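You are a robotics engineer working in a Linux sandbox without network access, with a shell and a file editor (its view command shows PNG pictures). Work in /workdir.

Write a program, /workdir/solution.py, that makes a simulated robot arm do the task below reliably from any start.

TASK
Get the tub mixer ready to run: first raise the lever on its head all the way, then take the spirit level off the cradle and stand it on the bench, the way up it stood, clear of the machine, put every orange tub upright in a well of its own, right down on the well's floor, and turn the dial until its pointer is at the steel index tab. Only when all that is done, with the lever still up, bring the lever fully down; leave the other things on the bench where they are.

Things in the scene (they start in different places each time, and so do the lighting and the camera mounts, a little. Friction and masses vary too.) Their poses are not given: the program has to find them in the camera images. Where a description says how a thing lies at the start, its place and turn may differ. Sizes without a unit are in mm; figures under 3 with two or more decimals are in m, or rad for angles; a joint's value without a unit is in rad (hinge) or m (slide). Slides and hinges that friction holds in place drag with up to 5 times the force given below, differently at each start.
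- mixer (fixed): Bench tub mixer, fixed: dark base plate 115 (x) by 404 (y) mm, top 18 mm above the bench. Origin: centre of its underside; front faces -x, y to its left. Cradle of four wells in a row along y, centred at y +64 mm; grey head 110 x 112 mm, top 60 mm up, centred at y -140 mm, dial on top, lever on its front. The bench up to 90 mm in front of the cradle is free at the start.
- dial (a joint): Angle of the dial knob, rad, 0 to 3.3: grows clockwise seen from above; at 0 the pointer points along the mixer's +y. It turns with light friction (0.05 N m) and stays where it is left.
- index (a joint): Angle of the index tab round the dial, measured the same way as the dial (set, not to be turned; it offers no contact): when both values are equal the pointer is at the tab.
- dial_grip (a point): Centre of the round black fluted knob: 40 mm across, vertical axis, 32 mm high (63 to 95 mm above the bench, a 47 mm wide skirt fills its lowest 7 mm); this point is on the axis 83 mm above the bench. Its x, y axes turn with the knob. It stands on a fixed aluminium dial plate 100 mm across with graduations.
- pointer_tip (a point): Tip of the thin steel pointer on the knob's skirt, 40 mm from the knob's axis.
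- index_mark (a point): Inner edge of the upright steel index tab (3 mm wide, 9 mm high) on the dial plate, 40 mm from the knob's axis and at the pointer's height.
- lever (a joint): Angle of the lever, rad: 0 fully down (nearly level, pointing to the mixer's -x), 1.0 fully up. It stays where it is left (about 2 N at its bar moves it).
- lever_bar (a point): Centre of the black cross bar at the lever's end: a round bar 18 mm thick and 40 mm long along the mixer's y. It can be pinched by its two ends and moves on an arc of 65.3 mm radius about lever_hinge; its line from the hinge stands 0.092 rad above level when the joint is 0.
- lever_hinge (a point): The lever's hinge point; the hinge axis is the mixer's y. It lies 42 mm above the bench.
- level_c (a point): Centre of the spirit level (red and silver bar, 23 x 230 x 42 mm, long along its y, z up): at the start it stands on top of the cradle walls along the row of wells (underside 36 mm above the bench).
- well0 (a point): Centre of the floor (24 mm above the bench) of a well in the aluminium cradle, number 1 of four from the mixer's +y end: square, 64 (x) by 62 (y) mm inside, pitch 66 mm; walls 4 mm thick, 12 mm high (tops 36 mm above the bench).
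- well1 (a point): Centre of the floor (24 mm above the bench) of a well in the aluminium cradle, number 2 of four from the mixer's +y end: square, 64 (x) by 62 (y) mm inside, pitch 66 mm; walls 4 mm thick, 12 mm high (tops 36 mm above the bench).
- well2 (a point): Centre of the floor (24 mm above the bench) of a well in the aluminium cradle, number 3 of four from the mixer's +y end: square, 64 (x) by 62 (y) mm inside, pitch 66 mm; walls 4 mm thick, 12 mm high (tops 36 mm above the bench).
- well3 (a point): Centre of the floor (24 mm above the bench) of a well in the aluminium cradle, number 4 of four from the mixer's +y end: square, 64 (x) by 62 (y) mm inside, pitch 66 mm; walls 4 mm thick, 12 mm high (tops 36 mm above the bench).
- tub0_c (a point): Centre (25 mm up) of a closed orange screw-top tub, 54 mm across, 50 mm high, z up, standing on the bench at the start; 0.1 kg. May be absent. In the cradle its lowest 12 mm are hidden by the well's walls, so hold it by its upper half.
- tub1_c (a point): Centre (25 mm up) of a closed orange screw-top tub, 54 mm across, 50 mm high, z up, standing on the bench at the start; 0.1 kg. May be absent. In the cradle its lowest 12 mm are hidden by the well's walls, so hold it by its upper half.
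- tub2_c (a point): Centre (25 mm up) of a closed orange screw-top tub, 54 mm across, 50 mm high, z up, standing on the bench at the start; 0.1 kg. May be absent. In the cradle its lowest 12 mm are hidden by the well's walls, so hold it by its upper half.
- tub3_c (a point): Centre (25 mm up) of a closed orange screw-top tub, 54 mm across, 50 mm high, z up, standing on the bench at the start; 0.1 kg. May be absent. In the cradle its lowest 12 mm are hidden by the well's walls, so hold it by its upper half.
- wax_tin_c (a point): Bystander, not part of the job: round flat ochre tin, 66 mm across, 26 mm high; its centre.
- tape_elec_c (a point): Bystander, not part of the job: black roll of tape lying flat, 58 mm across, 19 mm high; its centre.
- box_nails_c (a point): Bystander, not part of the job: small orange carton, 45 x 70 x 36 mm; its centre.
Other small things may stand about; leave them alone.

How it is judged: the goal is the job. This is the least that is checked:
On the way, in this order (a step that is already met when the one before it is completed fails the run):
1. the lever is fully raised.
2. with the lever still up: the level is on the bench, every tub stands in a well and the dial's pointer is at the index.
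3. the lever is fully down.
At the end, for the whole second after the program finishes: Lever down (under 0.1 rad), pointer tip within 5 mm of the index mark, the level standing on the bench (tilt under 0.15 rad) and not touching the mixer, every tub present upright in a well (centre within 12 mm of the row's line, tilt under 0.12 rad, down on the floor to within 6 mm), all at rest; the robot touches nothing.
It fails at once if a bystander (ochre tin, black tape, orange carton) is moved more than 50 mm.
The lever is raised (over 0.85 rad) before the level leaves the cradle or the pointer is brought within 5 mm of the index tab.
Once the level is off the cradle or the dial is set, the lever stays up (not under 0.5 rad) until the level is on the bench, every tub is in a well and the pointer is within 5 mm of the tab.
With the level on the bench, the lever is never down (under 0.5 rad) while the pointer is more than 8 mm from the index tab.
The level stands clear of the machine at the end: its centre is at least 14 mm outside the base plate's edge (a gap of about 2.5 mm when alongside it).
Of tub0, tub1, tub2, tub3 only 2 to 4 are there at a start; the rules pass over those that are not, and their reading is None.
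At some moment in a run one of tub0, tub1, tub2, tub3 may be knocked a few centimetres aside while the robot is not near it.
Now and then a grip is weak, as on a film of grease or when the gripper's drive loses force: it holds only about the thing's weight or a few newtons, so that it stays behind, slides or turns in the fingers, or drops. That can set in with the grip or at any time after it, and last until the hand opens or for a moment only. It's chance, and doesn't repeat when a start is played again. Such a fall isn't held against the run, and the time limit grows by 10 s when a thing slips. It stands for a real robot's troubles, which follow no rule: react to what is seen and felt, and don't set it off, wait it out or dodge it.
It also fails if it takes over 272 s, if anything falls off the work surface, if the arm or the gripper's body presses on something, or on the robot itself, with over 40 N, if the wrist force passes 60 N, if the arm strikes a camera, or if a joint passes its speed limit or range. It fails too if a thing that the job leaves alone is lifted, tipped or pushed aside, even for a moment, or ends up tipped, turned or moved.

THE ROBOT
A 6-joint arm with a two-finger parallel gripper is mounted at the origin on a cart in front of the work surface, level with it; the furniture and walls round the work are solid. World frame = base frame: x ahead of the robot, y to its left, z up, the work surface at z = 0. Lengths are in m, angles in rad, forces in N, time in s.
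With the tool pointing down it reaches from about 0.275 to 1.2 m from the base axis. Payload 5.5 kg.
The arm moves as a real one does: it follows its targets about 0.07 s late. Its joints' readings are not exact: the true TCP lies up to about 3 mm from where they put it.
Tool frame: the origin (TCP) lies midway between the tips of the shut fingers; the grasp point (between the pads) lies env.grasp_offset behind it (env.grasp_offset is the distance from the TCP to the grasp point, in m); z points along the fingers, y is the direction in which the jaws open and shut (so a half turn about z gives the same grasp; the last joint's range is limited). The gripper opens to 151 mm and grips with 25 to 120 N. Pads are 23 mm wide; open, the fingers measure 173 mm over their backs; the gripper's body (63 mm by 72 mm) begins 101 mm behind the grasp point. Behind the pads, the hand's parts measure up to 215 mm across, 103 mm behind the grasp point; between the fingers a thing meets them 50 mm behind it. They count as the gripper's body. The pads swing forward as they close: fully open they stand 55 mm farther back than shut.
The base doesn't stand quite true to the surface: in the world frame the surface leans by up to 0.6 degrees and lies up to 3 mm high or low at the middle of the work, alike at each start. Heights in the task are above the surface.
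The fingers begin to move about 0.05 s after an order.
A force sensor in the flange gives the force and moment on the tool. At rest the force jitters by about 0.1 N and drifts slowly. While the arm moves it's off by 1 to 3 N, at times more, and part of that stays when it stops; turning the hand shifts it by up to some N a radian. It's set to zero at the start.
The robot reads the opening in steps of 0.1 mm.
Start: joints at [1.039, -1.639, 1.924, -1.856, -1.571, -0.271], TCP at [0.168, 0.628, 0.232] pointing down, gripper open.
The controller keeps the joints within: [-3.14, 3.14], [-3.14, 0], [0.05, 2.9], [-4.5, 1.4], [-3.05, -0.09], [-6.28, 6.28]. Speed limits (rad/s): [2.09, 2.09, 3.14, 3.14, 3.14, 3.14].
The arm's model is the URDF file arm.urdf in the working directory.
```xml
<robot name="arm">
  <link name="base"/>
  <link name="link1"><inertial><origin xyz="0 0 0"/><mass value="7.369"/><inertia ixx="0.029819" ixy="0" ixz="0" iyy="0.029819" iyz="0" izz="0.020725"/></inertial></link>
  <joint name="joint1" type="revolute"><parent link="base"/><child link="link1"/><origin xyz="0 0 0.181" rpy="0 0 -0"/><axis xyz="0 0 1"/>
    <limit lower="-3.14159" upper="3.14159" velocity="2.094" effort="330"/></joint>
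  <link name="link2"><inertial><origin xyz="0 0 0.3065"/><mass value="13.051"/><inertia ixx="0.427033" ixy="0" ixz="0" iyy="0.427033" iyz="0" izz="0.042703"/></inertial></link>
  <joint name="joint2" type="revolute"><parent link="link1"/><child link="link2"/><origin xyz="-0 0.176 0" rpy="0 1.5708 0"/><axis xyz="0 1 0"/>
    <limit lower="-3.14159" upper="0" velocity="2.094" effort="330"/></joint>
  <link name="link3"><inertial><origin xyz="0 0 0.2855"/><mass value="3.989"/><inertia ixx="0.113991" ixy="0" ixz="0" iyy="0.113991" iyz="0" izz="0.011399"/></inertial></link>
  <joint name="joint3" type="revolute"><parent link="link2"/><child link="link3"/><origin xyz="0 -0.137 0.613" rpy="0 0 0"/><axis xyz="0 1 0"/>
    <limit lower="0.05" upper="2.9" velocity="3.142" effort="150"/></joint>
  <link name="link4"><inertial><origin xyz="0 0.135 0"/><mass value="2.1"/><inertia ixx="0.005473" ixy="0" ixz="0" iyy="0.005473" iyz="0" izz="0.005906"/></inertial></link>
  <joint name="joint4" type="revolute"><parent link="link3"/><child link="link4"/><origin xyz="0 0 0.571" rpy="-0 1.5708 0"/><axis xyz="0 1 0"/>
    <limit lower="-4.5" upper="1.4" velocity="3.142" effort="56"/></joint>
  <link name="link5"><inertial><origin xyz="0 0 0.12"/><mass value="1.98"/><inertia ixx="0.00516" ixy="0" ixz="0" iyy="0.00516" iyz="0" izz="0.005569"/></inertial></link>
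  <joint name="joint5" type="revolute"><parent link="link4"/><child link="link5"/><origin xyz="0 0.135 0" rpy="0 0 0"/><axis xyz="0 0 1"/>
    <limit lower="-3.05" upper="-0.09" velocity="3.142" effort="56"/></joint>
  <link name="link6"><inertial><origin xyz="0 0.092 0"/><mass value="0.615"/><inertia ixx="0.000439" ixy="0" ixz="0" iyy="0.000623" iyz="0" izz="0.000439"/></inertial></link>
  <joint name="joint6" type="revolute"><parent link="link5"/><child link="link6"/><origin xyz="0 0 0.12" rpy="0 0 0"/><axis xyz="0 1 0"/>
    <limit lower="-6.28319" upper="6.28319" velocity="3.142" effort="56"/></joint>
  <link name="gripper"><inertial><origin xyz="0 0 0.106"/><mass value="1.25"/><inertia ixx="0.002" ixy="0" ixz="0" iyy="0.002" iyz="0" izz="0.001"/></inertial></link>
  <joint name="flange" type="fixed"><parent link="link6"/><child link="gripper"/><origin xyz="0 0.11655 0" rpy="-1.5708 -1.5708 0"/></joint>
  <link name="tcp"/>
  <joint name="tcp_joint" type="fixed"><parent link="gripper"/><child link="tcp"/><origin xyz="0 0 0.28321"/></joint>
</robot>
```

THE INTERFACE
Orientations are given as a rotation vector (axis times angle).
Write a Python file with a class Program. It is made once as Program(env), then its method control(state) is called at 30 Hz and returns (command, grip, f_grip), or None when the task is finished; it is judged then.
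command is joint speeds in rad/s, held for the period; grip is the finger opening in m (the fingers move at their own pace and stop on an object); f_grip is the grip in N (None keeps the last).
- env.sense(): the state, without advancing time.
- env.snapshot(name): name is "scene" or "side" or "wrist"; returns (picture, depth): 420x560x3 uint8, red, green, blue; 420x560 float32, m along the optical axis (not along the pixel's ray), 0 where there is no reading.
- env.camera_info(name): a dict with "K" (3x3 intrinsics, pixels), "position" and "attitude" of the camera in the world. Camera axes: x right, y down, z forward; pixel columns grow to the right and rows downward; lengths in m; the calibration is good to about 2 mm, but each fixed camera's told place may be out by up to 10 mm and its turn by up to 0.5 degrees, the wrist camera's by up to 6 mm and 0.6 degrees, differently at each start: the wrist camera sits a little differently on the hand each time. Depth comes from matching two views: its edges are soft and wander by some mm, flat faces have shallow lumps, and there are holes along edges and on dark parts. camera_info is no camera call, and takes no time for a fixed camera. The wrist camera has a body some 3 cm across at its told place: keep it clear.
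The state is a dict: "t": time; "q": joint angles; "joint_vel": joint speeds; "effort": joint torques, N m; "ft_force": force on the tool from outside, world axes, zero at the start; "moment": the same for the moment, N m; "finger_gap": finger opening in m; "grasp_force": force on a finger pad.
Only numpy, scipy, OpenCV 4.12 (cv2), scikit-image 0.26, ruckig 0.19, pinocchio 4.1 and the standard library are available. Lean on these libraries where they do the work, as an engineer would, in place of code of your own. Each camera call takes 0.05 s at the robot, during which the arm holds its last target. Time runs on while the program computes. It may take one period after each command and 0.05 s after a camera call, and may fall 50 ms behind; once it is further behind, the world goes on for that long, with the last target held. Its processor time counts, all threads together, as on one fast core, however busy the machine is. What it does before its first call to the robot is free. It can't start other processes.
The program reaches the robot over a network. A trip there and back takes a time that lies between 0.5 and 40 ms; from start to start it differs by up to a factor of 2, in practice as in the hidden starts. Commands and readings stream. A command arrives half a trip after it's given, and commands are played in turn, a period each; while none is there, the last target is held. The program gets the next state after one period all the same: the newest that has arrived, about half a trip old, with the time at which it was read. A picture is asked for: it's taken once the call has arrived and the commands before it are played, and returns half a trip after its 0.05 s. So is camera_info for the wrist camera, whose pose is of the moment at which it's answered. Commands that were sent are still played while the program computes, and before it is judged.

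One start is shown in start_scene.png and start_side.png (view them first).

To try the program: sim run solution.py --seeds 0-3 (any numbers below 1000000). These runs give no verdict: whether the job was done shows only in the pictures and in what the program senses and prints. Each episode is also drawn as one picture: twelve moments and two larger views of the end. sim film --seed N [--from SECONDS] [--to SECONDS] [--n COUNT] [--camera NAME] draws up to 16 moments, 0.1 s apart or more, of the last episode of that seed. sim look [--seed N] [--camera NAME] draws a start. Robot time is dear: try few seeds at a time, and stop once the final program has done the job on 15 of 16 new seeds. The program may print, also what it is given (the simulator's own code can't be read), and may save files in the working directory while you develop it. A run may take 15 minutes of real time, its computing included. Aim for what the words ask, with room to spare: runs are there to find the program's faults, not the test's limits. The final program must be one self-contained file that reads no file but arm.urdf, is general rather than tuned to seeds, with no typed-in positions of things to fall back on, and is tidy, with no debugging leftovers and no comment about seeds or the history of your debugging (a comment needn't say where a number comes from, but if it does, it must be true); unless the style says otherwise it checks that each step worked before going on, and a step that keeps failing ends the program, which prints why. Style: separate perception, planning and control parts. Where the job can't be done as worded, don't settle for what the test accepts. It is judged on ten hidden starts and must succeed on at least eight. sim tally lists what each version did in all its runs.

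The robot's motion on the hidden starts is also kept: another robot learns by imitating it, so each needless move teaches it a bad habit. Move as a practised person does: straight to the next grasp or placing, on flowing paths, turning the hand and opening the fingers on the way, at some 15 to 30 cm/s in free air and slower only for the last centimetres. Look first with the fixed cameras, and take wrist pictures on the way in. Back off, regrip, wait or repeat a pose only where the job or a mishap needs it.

View /workdir/start_scene.png

View /workdir/start_side.png

```bash
cd /workdir; ls -la; sim --help; sim run --help; sim look --help; sim film --help; nproc; python -V
```

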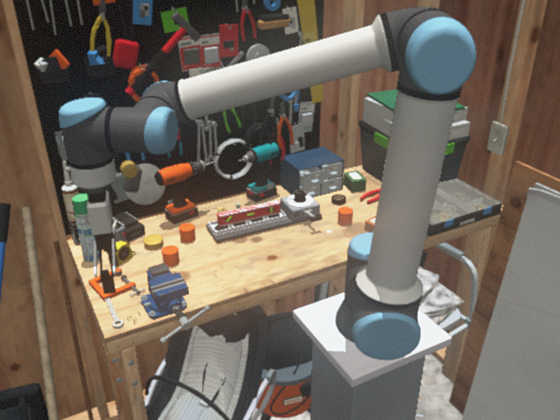

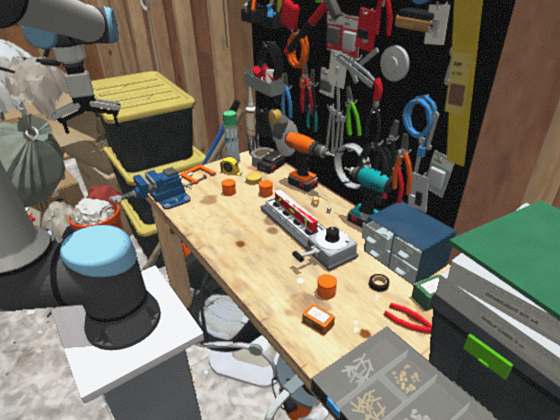

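```text
total 876
drwxr-xr-x  3 agent agent   4096 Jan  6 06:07 .
drwxr-xr-x 23 root  root    4096 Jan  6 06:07 ..
-rw-r--r--  1 agent agent   2863 Jan  1  1970 arm.urdf
drwxr-xr-x  2 agent agent   4096 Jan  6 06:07 pics
-rw-r--r--  1 agent agent 418773 Jan  1  1970 start_scene.png
-rw-r--r--  1 agent agent 454800 Jan  1  1970 start_side.png
usage: sim [-h] {run,look,film,tally} ...

positional arguments:
  {run,look,film,tally}

options:
  -h, --help            show this help message and exit
usage: sim run [-h] [--seeds SEEDS] [--film] program

positional arguments:
  program

options:
  -h, --help     show this help message and exit
  --seeds SEEDS
  --film
usage: sim look [-h] [--seed SEED] [--camera CAMERA]

options:
  -h, --help       show this help message and exit
  --seed SEED
  --camera CAMERA
usage: sim film [-h] [--seed SEED] [--from START] [--to STOP] [--n N]
                [--camera CAMERA]

options:
  -h, --help       show this help message and exit
  --seed SEED
  --from START
  --to STOP
  --n N
  --camera CAMERA
4
Python 3.13.15
```

```bash
cd /workdir; mkdir -p dev data; cat > dev/probe0.py <<'E'
import numpy as np, pickle, time, os
class Program:
    def __init__(s, env):
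        s.env=env
        d={}
        print([a for a in dir(env) if not a.startswith('_')], env.grasp_offset)
        print(env.sense())
        for n in ("scene","side","wrist"):
            d[n]=(env.snapshot(n),env.camera_info(n))
            print(n,d[n][1], env.sense()['t'])
        d['state']=env.sense()
        k=len([f for f in os.listdir('/workdir/data') if f.startswith('start')])
        pickle.dump(d,open(f'/workdir/data/start{k}_{os.getpid()}.pkl','wb'))
    def control(s,st): return None
E
sim run dev/probe0.py --seeds 0-1; ls data pics; sim tally
```

```text
seed 0: ran (1.46 s)
  peaks (forces smoothed over 0.04 s; joint_speed as a share of its limit): {'wrist_N': 0.04, 'joint_speed': 0.0}
  printed:
    ['Unreachable', 'camera_info', 'grasp_offset', 'sense', 'snapshot'] 0.018
    {'t': 0.0, 'q': array([ 1.03899864, -1.63870061,  1.92420279, -1.85629937, -1.57079908,
           -0.27100393]), 'joint_vel': array([ 9.27936521e-04, -8.53783619e-04, -2.27919272e-03, -1.40279002e-03,
           -2.15485673e-03,  1.04348620e-05]), 'effort': array([-3.57083930e-01, -4.02536092e+01, -4.72474061e+01, -4.58633376e+00,
           -1.49486918e-02,  1.57870410e-02]), 'ft_force': array([0., 0., 0.]), 'moment': array([-4.15993141e-05, -5.85315640e-04,  3.54063518e-04]), 'grasp_force': 0.0, 'finger_gap': 0.15079199999999998}
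    scene {'K': array([[568.77358319,   0.        , 273.66004996],
           [  0.        , 568.77358319, 213.41253519],
           [  0.        ,   0.        ,   1.        ]]), 'position': array([-0.93719253,  0.77670049,  1.01859914]), 'attitude': array([-1.18763002,  2.02196959, -1.14520867])} 0.05
    side {'K': array([[412.70914595,   0.        , 279.18253494],
           [  0.        , 412.70914595, 214.08249641],
           [  0.        ,   0.        ,   1.        ]]), 'position': array([-0.09872534, -0.84530409,  0.83457169]), 'attitude': array([-2.08954883,  0.70505745, -0.32924982])} 0.1083
    wrist {'K': array([[341.08086583,   0.        , 279.43139805],
           [  0.        , 341.08086583, 213.50872865],
           [  0.        ,   0.        ,   1.        ]]), 'position': array([0.18072573, 0.71799306, 0.454248  ]), 'attitude': array([ 2.77844794, -0.36552053, -0.06311471])} 0.1583
seed 1: ran (1.47 s)
  peaks (forces smoothed over 0.04 s; joint_speed as a share of its limit): {'wrist_N': 0.04, 'joint_speed': 0.0}
  printed:
    ['Unreachable', 'camera_info', 'grasp_offset', 'sense', 'snapshot'] 0.018
    {'t': 0.0, 'q': array([ 1.03900044, -1.63869896,  1.92420029, -1.85630116, -1.57079858,
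           -0.27099919]), 'joint_vel': array([-0.00074705,  0.00032697, -0.00192195, -0.00049551,  0.00250612,
            0.00212389]), 'effort': array([-3.48551783e-01, -4.03052030e+01, -4.72279328e+01, -4.58049070e+00,
            2.85292314e-02,  3.66884681e-02]), 'ft_force': array([0., 0., 0.]), 'moment': array([0.00678414, 0.0045225 , 0.00255634]), 'grasp_force': 0.0, 'finger_gap': 0.15079199999999998}
    scene {'K': array([[568.77358319,   0.        , 273.66004996],
           [  0.        , 568.77358319, 213.41253519],
           [  0.        ,   0.        ,   1.        ]]), 'position': array([-0.91929951,  0.79625026,  1.01726097]), 'attitude': array([-1.22743138,  1.99287678, -1.15176504])} 0.05
    side {'K': array([[412.70914595,   0.        , 279.18253494],
           [  0.        , 412.70914595, 214.08249641],
           [  0.        ,   0.        ,   1.        ]]), 'position': array([-0.08086997, -0.84066295,  0.85812068]), 'attitude': array([-2.12951234,  0.69699022, -0.32838512])} 0.1083
    wrist {'K': array([[341.08086583,   0.        , 279.43139805],
           [  0.        , 341.08086583, 213.50872865],
           [  0.        ,   0.        ,   1.        ]]), 'position': array([0.18071991, 0.71799514, 0.45424657]), 'attitude': array([ 2.77844794, -0.36552053, -0.06311471])} 0.1667
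2 run
data:
start0_933.pkl
start1_932.pkl

pics:
version 1, dev/probe0.py: 2 runs, on seeds 0-1; peak wrist force 0 N, highest fall 0 mm, largest shift of a thing to be left alone 0 mm
The program as it stands hasn't run.
```

```bash
cd /workdir; rm data/*; cat > dev/probe0.py <<'E'
import numpy as np, pickle, time, os
class Program:
    def __init__(s, env):
        d={}
        for n in ("scene","side","wrist"):
            d[n]=(env.snapshot(n),env.camera_info(n))
        d['state']=env.sense()
        k="%d"%abs(d['scene'][1]['position'][0]*1e6)
        print(k)
        pickle.dump(d,open(f'/workdir/data/start_{k}.pkl','wb'))
    def control(s,st): return None
E
sim run dev/probe0.py --seeds 0-11 | grep -v peaks | tee dev/o.txt; python - <<'E'
import re,os
t=open('dev/o.txt').read()
for s,k in re.findall(r'seed (\d+).*?printed:\s+(\d+)',t,re.S): os.rename(f'data/start_{k}.pkl',f'data/s{s}.pkl')
E
ls data pics; python -c "import matplotlib; print(matplotlib.__version__)"; sim look --seed 1; sim look --seed 1 --camera foo
```

```text
seed 0: ran (1.46 s)
  printed:
    937192
seed 1: ran (1.47 s)
  printed:
    919299
seed 2: ran (1.46 s)
  printed:
    943107
seed 3: ran (1.47 s)
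  printed:
    932222
seed 4: ran (1.47 s)
  printed:
    926059
seed 5: ran (1.47 s)
  printed:
    928384
seed 6: ran (1.46 s)
  printed:
    918356
seed 7: ran (1.47 s)
  printed:
    952231
seed 8: ran (1.46 s)
  printed:
    949643
seed 9: ran (1.46 s)
  printed:
    943111
seed 10: ran (1.47 s)
  printed:
    950425
seed 11: ran (1.47 s)
  printed:
    950496
12 run
data:
s0.pkl
s1.pkl
s10.pkl
s11.pkl
s2.pkl
s3.pkl
s4.pkl
s5.pkl
s6.pkl
s7.pkl
s8.pkl
s9.pkl

pics:
picture: /workdir/pics/look_1.png
Traceback (most recent call last):
  File "<string>", line 1, in <module>
    import matplotlib; print(matplotlib.__version__)
    ^^^^^^^^^^^^^^^^^
ModuleNotFoundError: No module named 'matplotlib'
refused: cameras: scene, side, wrist
```

```bash
cd /workdir; cat > dev/ortho.py <<'E'
import numpy as np, pickle, cv2, sys
from scipy.spatial.transform import Rotation as Ro
def cloud(v):
    (im,d),ci=v
    K=ci['K'];R=Ro.from_rotvec(ci['attitude']).as_matrix()
    u,w=np.meshgrid(np.arange(560),np.arange(420))
    P=np.stack([(u-K[0,2])/K[0,0]*d,(w-K[1,2])/K[1,1]*d,d],-1)@R.T+ci['position']
    return P,im,d>0
def warp(v,z=0,res=0.002,x=(0.25,1.05),y=(-0.75,0.75)):
    (im,d),ci=v
    K=ci['K'];R=Ro.from_rotvec(ci['attitude']).as_matrix()
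    Y,X=np.meshgrid(np.arange(y[1],y[0],-res),np.arange(x[1],x[0],-res))
    p=(np.stack([X,Y,X*0+z],-1)-ci['position'])@R
    return cv2.remap(im,(p[...,0]/p[...,2]*K[0,0]+K[0,2]).astype('f'),(p[...,1]/p[...,2]*K[0,0]+K[1,2]).astype('f'),cv2.INTER_CUBIC)
def hm(v,res=0.004,x=(0.25,1.05),y=(-0.75,0.75)):
    P,im,ok=cloud(v); ok&=P[...,2]<0.35
    P=P[ok];c=im[ok];o=np.argsort(P[:,2]);P=P[o];c=c[o]
    i=((x[1]-P[:,0])/res).astype(int);j=((y[1]-P[:,1])/res).astype(int)
    H,W=round((x[1]-x[0])/res),round((y[1]-y[0])/res)
    m=(i>=0)&(i<H)&(j>=0)&(j<W)
    C=np.zeros((H,W,3),'u1');Z=np.zeros((H,W,3),'u1')
    C[i[m],j[m]]=c[m]
    Z[i[m],j[m]]=cv2.applyColorMap(np.clip((P[m,2]+0.02)/0.14*255,0,255).astype('u1')[:,None],cv2.COLORMAP_TURBO)[:,0,::-1]
    return C,Z
if __name__=='__main__':
    ims=[]
    for s in range(12):
        d=pickle.load(open(f'data/s{s}.pkl','rb'))
        ims.append(warp(d['side'],res=0.0025))
    cv2.imwrite('pics/a.png',np.vstack([np.hstack(ims[i:i+3]) for i in range(0,12,3)])[...,::-1])
    d=pickle.load(open(f'data/s0.pkl','rb'))
    cv2.imwrite('pics/b.png',cv2.resize(np.vstack([np.hstack(hm(d[n])) for n in ('scene','side','wrist')])[...,::-1],None,fx=2,fy=2,interpolation=0))
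    cv2.imwrite('pics/c.png',cv2.resize(np.hstack([d['side'][0][0][130:350,180:460],d['scene'][0][0][130:350,130:410]])[...,::-1],None,fx=3,fy=3,interpolation=2))
    cv2.imwrite('pics/d.png',d['wrist'][0][0][...,::-1])
E
python dev/ortho.py
```

View /workdir/pics/a.png

View /workdir/pics/b.png

View /workdir/pics/c.png

View /workdir/pics/d.png

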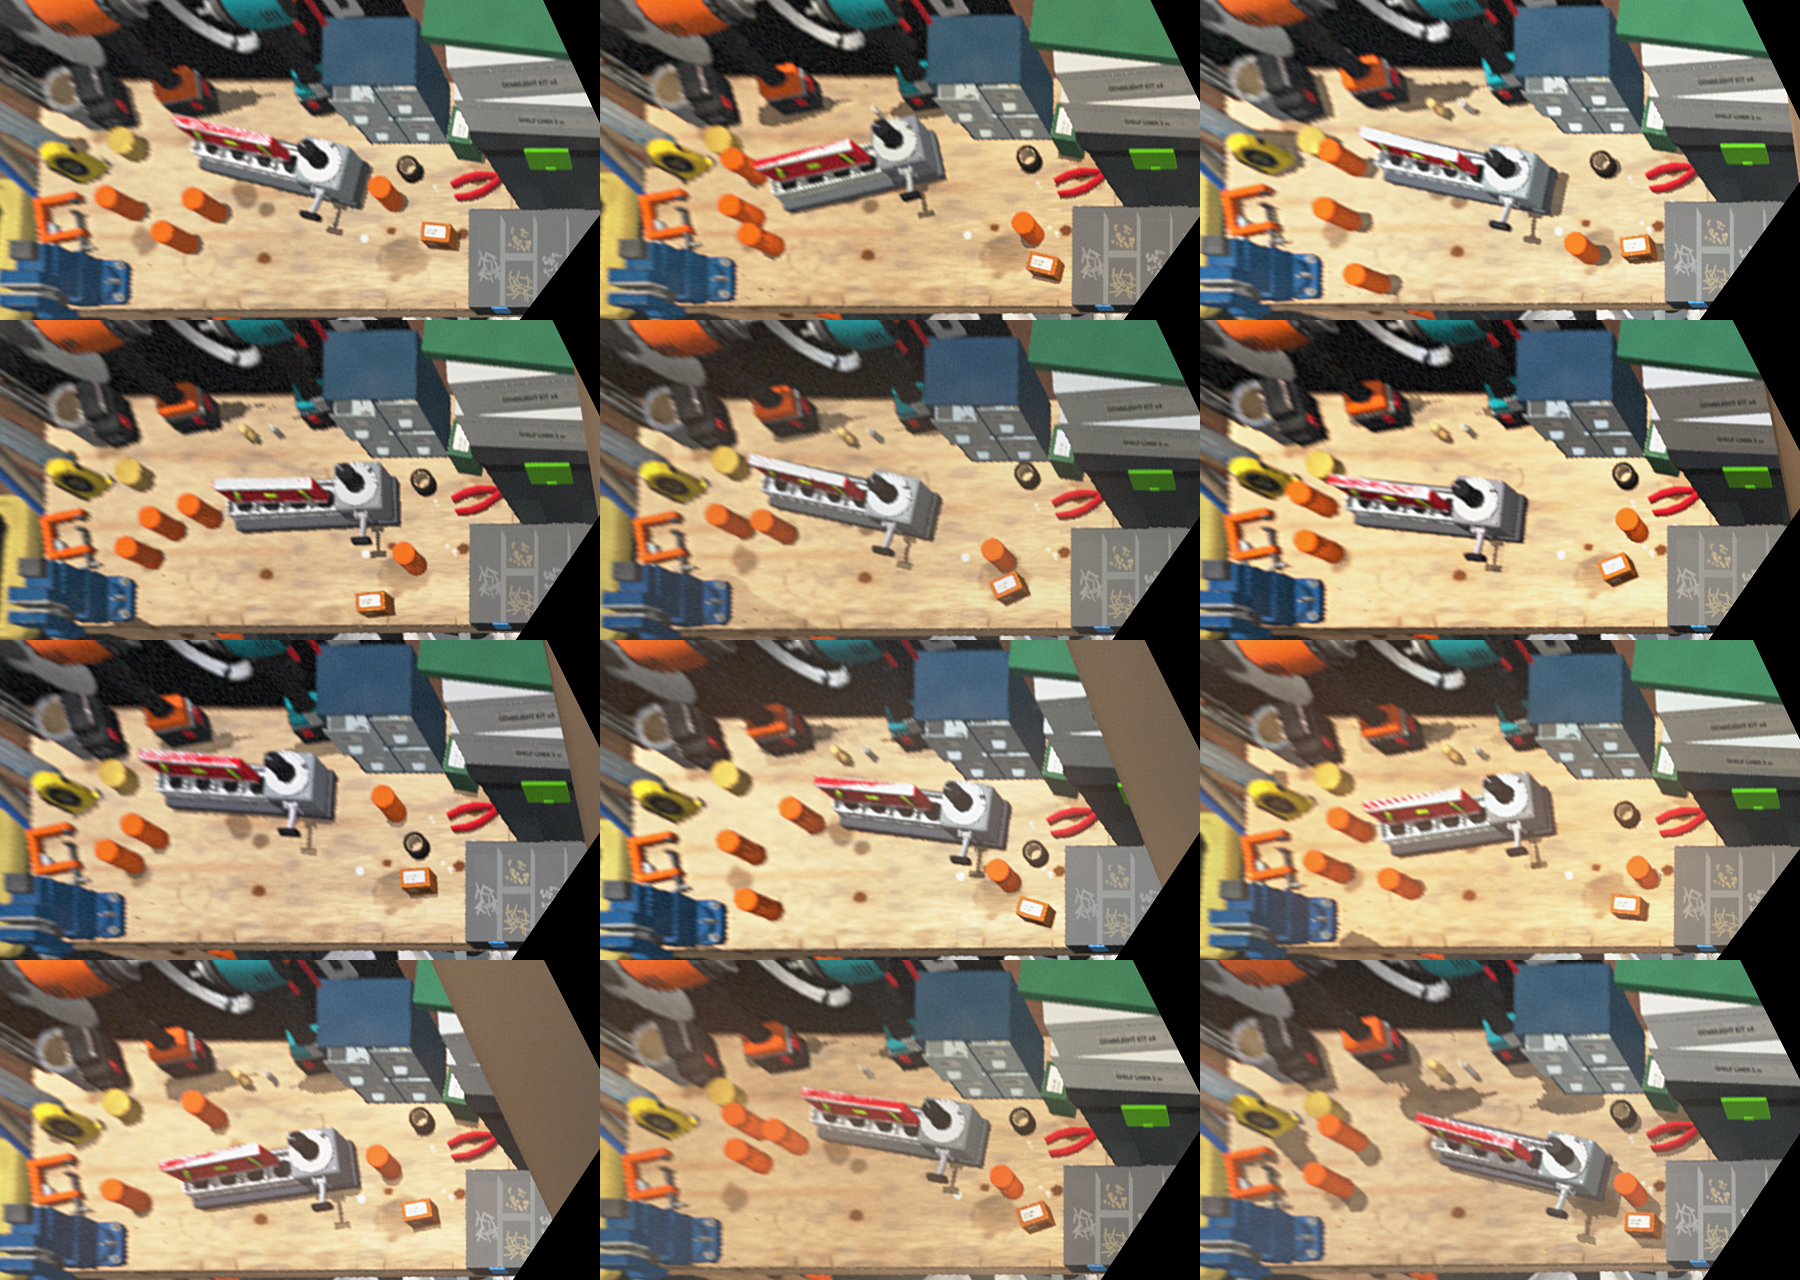

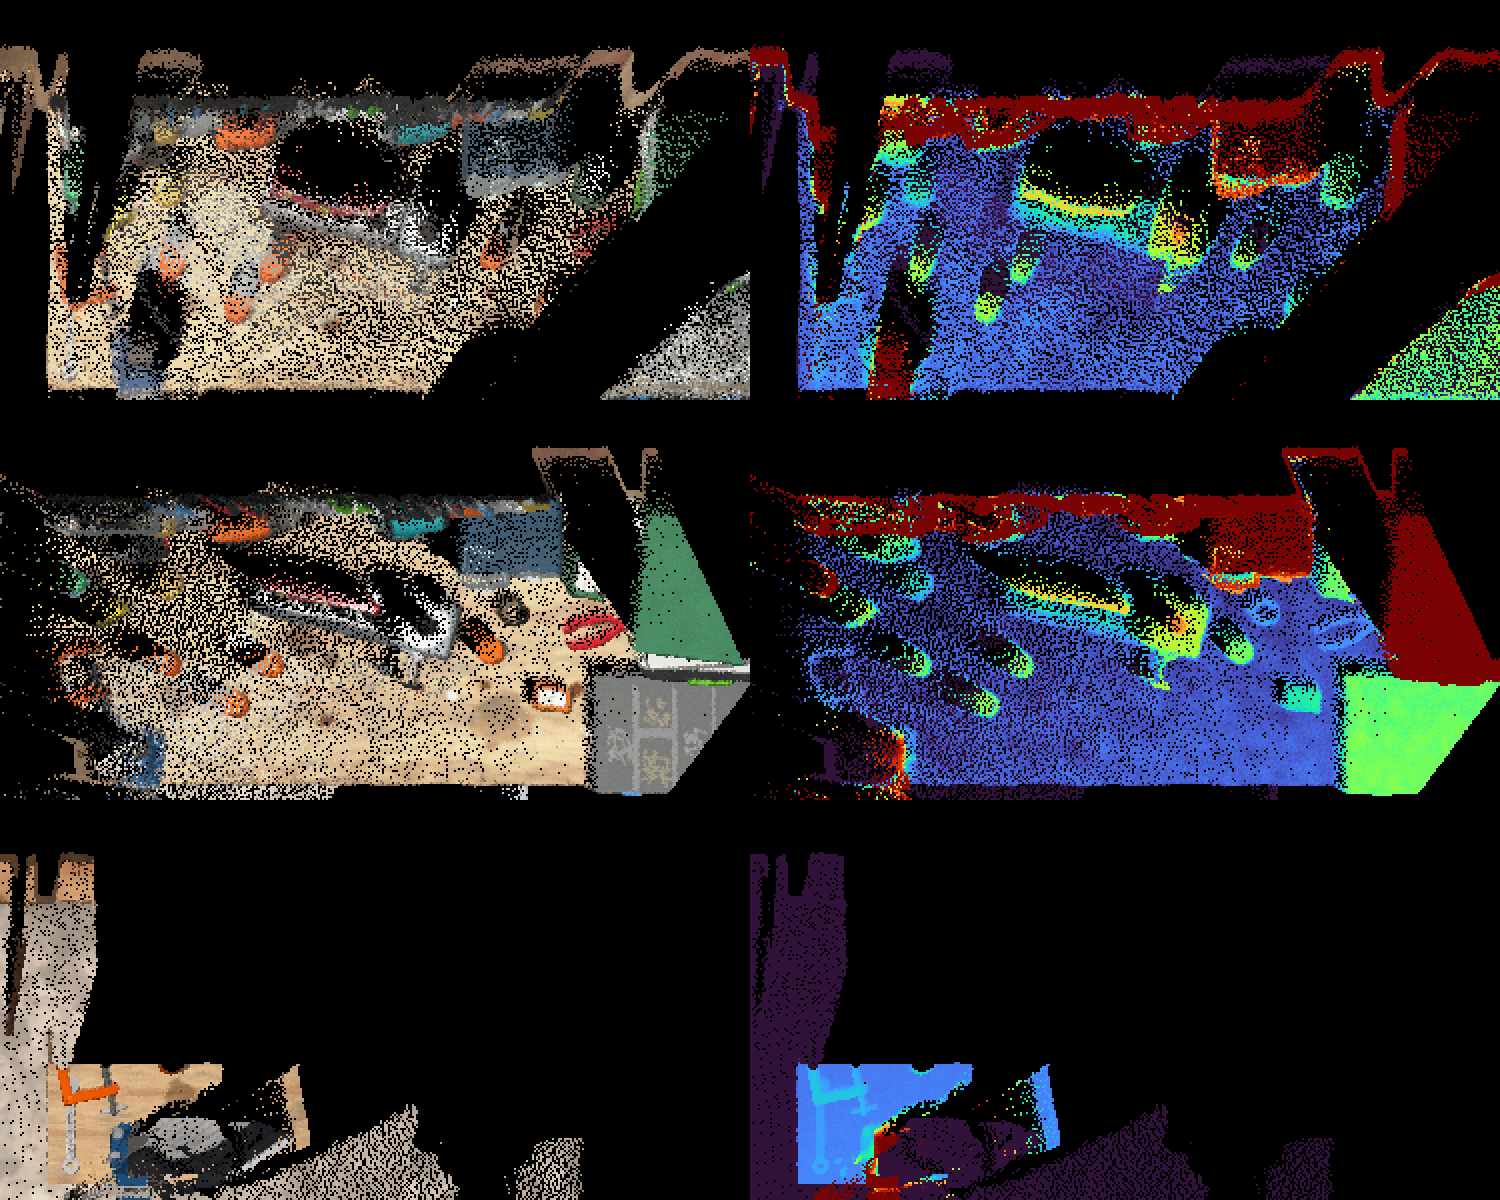

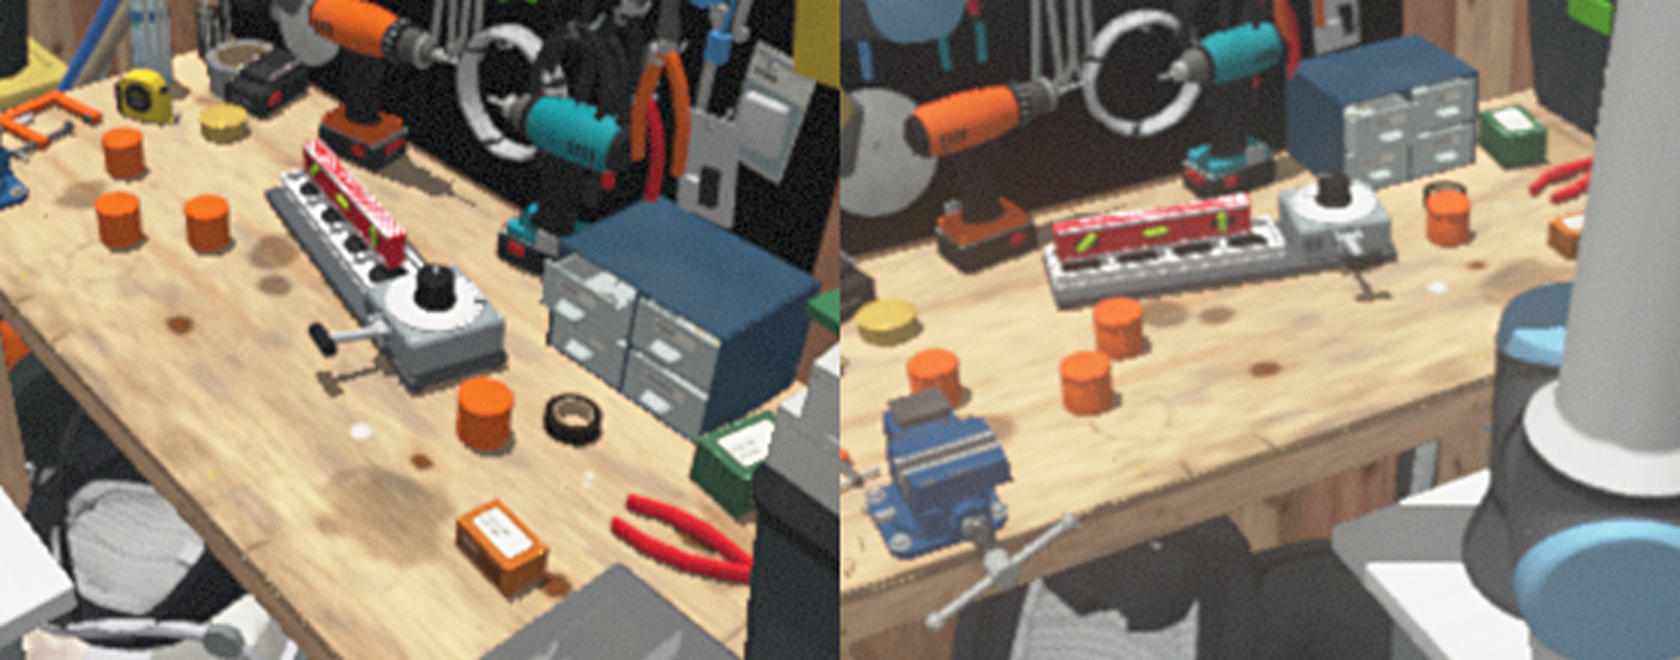

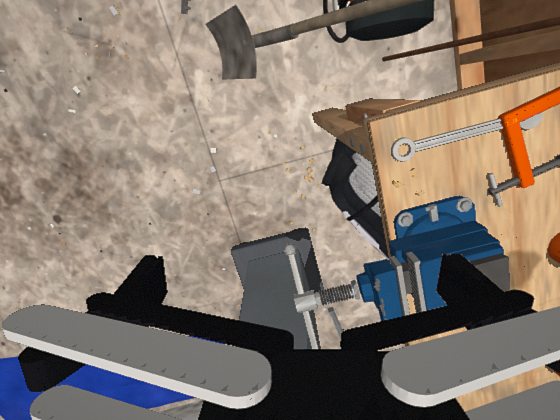

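```bash
cd /workdir; cat > dev/k.py <<'E'
import numpy as np, pinocchio as pin, pickle,cv2
from scipy.spatial.transform import Rotation as Ro
np.set_printoptions(precision=4,suppress=True,linewidth=160)
m=pin.buildModelFromUrdf('/workdir/arm.urdf');dd=m.createData();fid=m.getFrameId('tcp')
def fk(q):
    pin.framesForwardKinematics(m,dd,np.array(q));return dd.oMf[fid].homogeneous.copy()
def camT(ci):
    T=np.eye(4);T[:3,:3]=Ro.from_rotvec(ci['attitude']).as_matrix();T[:3,3]=ci['position'];return T
E
cat > dev/t1.py <<'E'
from k import *
ims=[]
for s in range(6):
    d=pickle.load(open(f'data/s{s}.pkl','rb'))
    T=fk(d['state']['q']);C=np.linalg.inv(T)@camT(d['wrist'][1])
    if s<2: print(T,C,sep='\n')
    im,z=d['wrist'][0]
    zz=cv2.applyColorMap(np.clip(z/0.3*255,0,255).astype('u1'),cv2.COLORMAP_TURBO)
    ims.append(np.hstack([im[230:,:,::-1],zz[230:]]))
cv2.imwrite('pics/a.png',np.vstack(ims))
E
python dev/t1.py
```

View /workdir/pics/a.png

```text
[[ 0.2578  0.9662  0.      0.1676]
 [ 0.9662 -0.2578 -0.      0.628 ]
 [-0.      0.     -1.      0.232 ]
 [ 0.      0.      0.      1.    ]]
[[-0.0008 -0.9423 -0.3349  0.0903]
 [ 1.     -0.0008 -0.0003 -0.0105]
 [ 0.0001 -0.3349  0.9423 -0.2222]
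 [ 0.      0.      0.      1.    ]]
[[ 0.2578  0.9662  0.      0.1676]
 [ 0.9662 -0.2578 -0.      0.628 ]
 [-0.      0.     -1.      0.232 ]
 [ 0.      0.      0.      1.    ]]
[[-0.0008 -0.9423 -0.3348  0.0903]
 [ 1.     -0.0008 -0.0003 -0.0105]
 [ 0.0001 -0.3348  0.9423 -0.2222]
 [ 0.      0.      0.      1.    ]]
```

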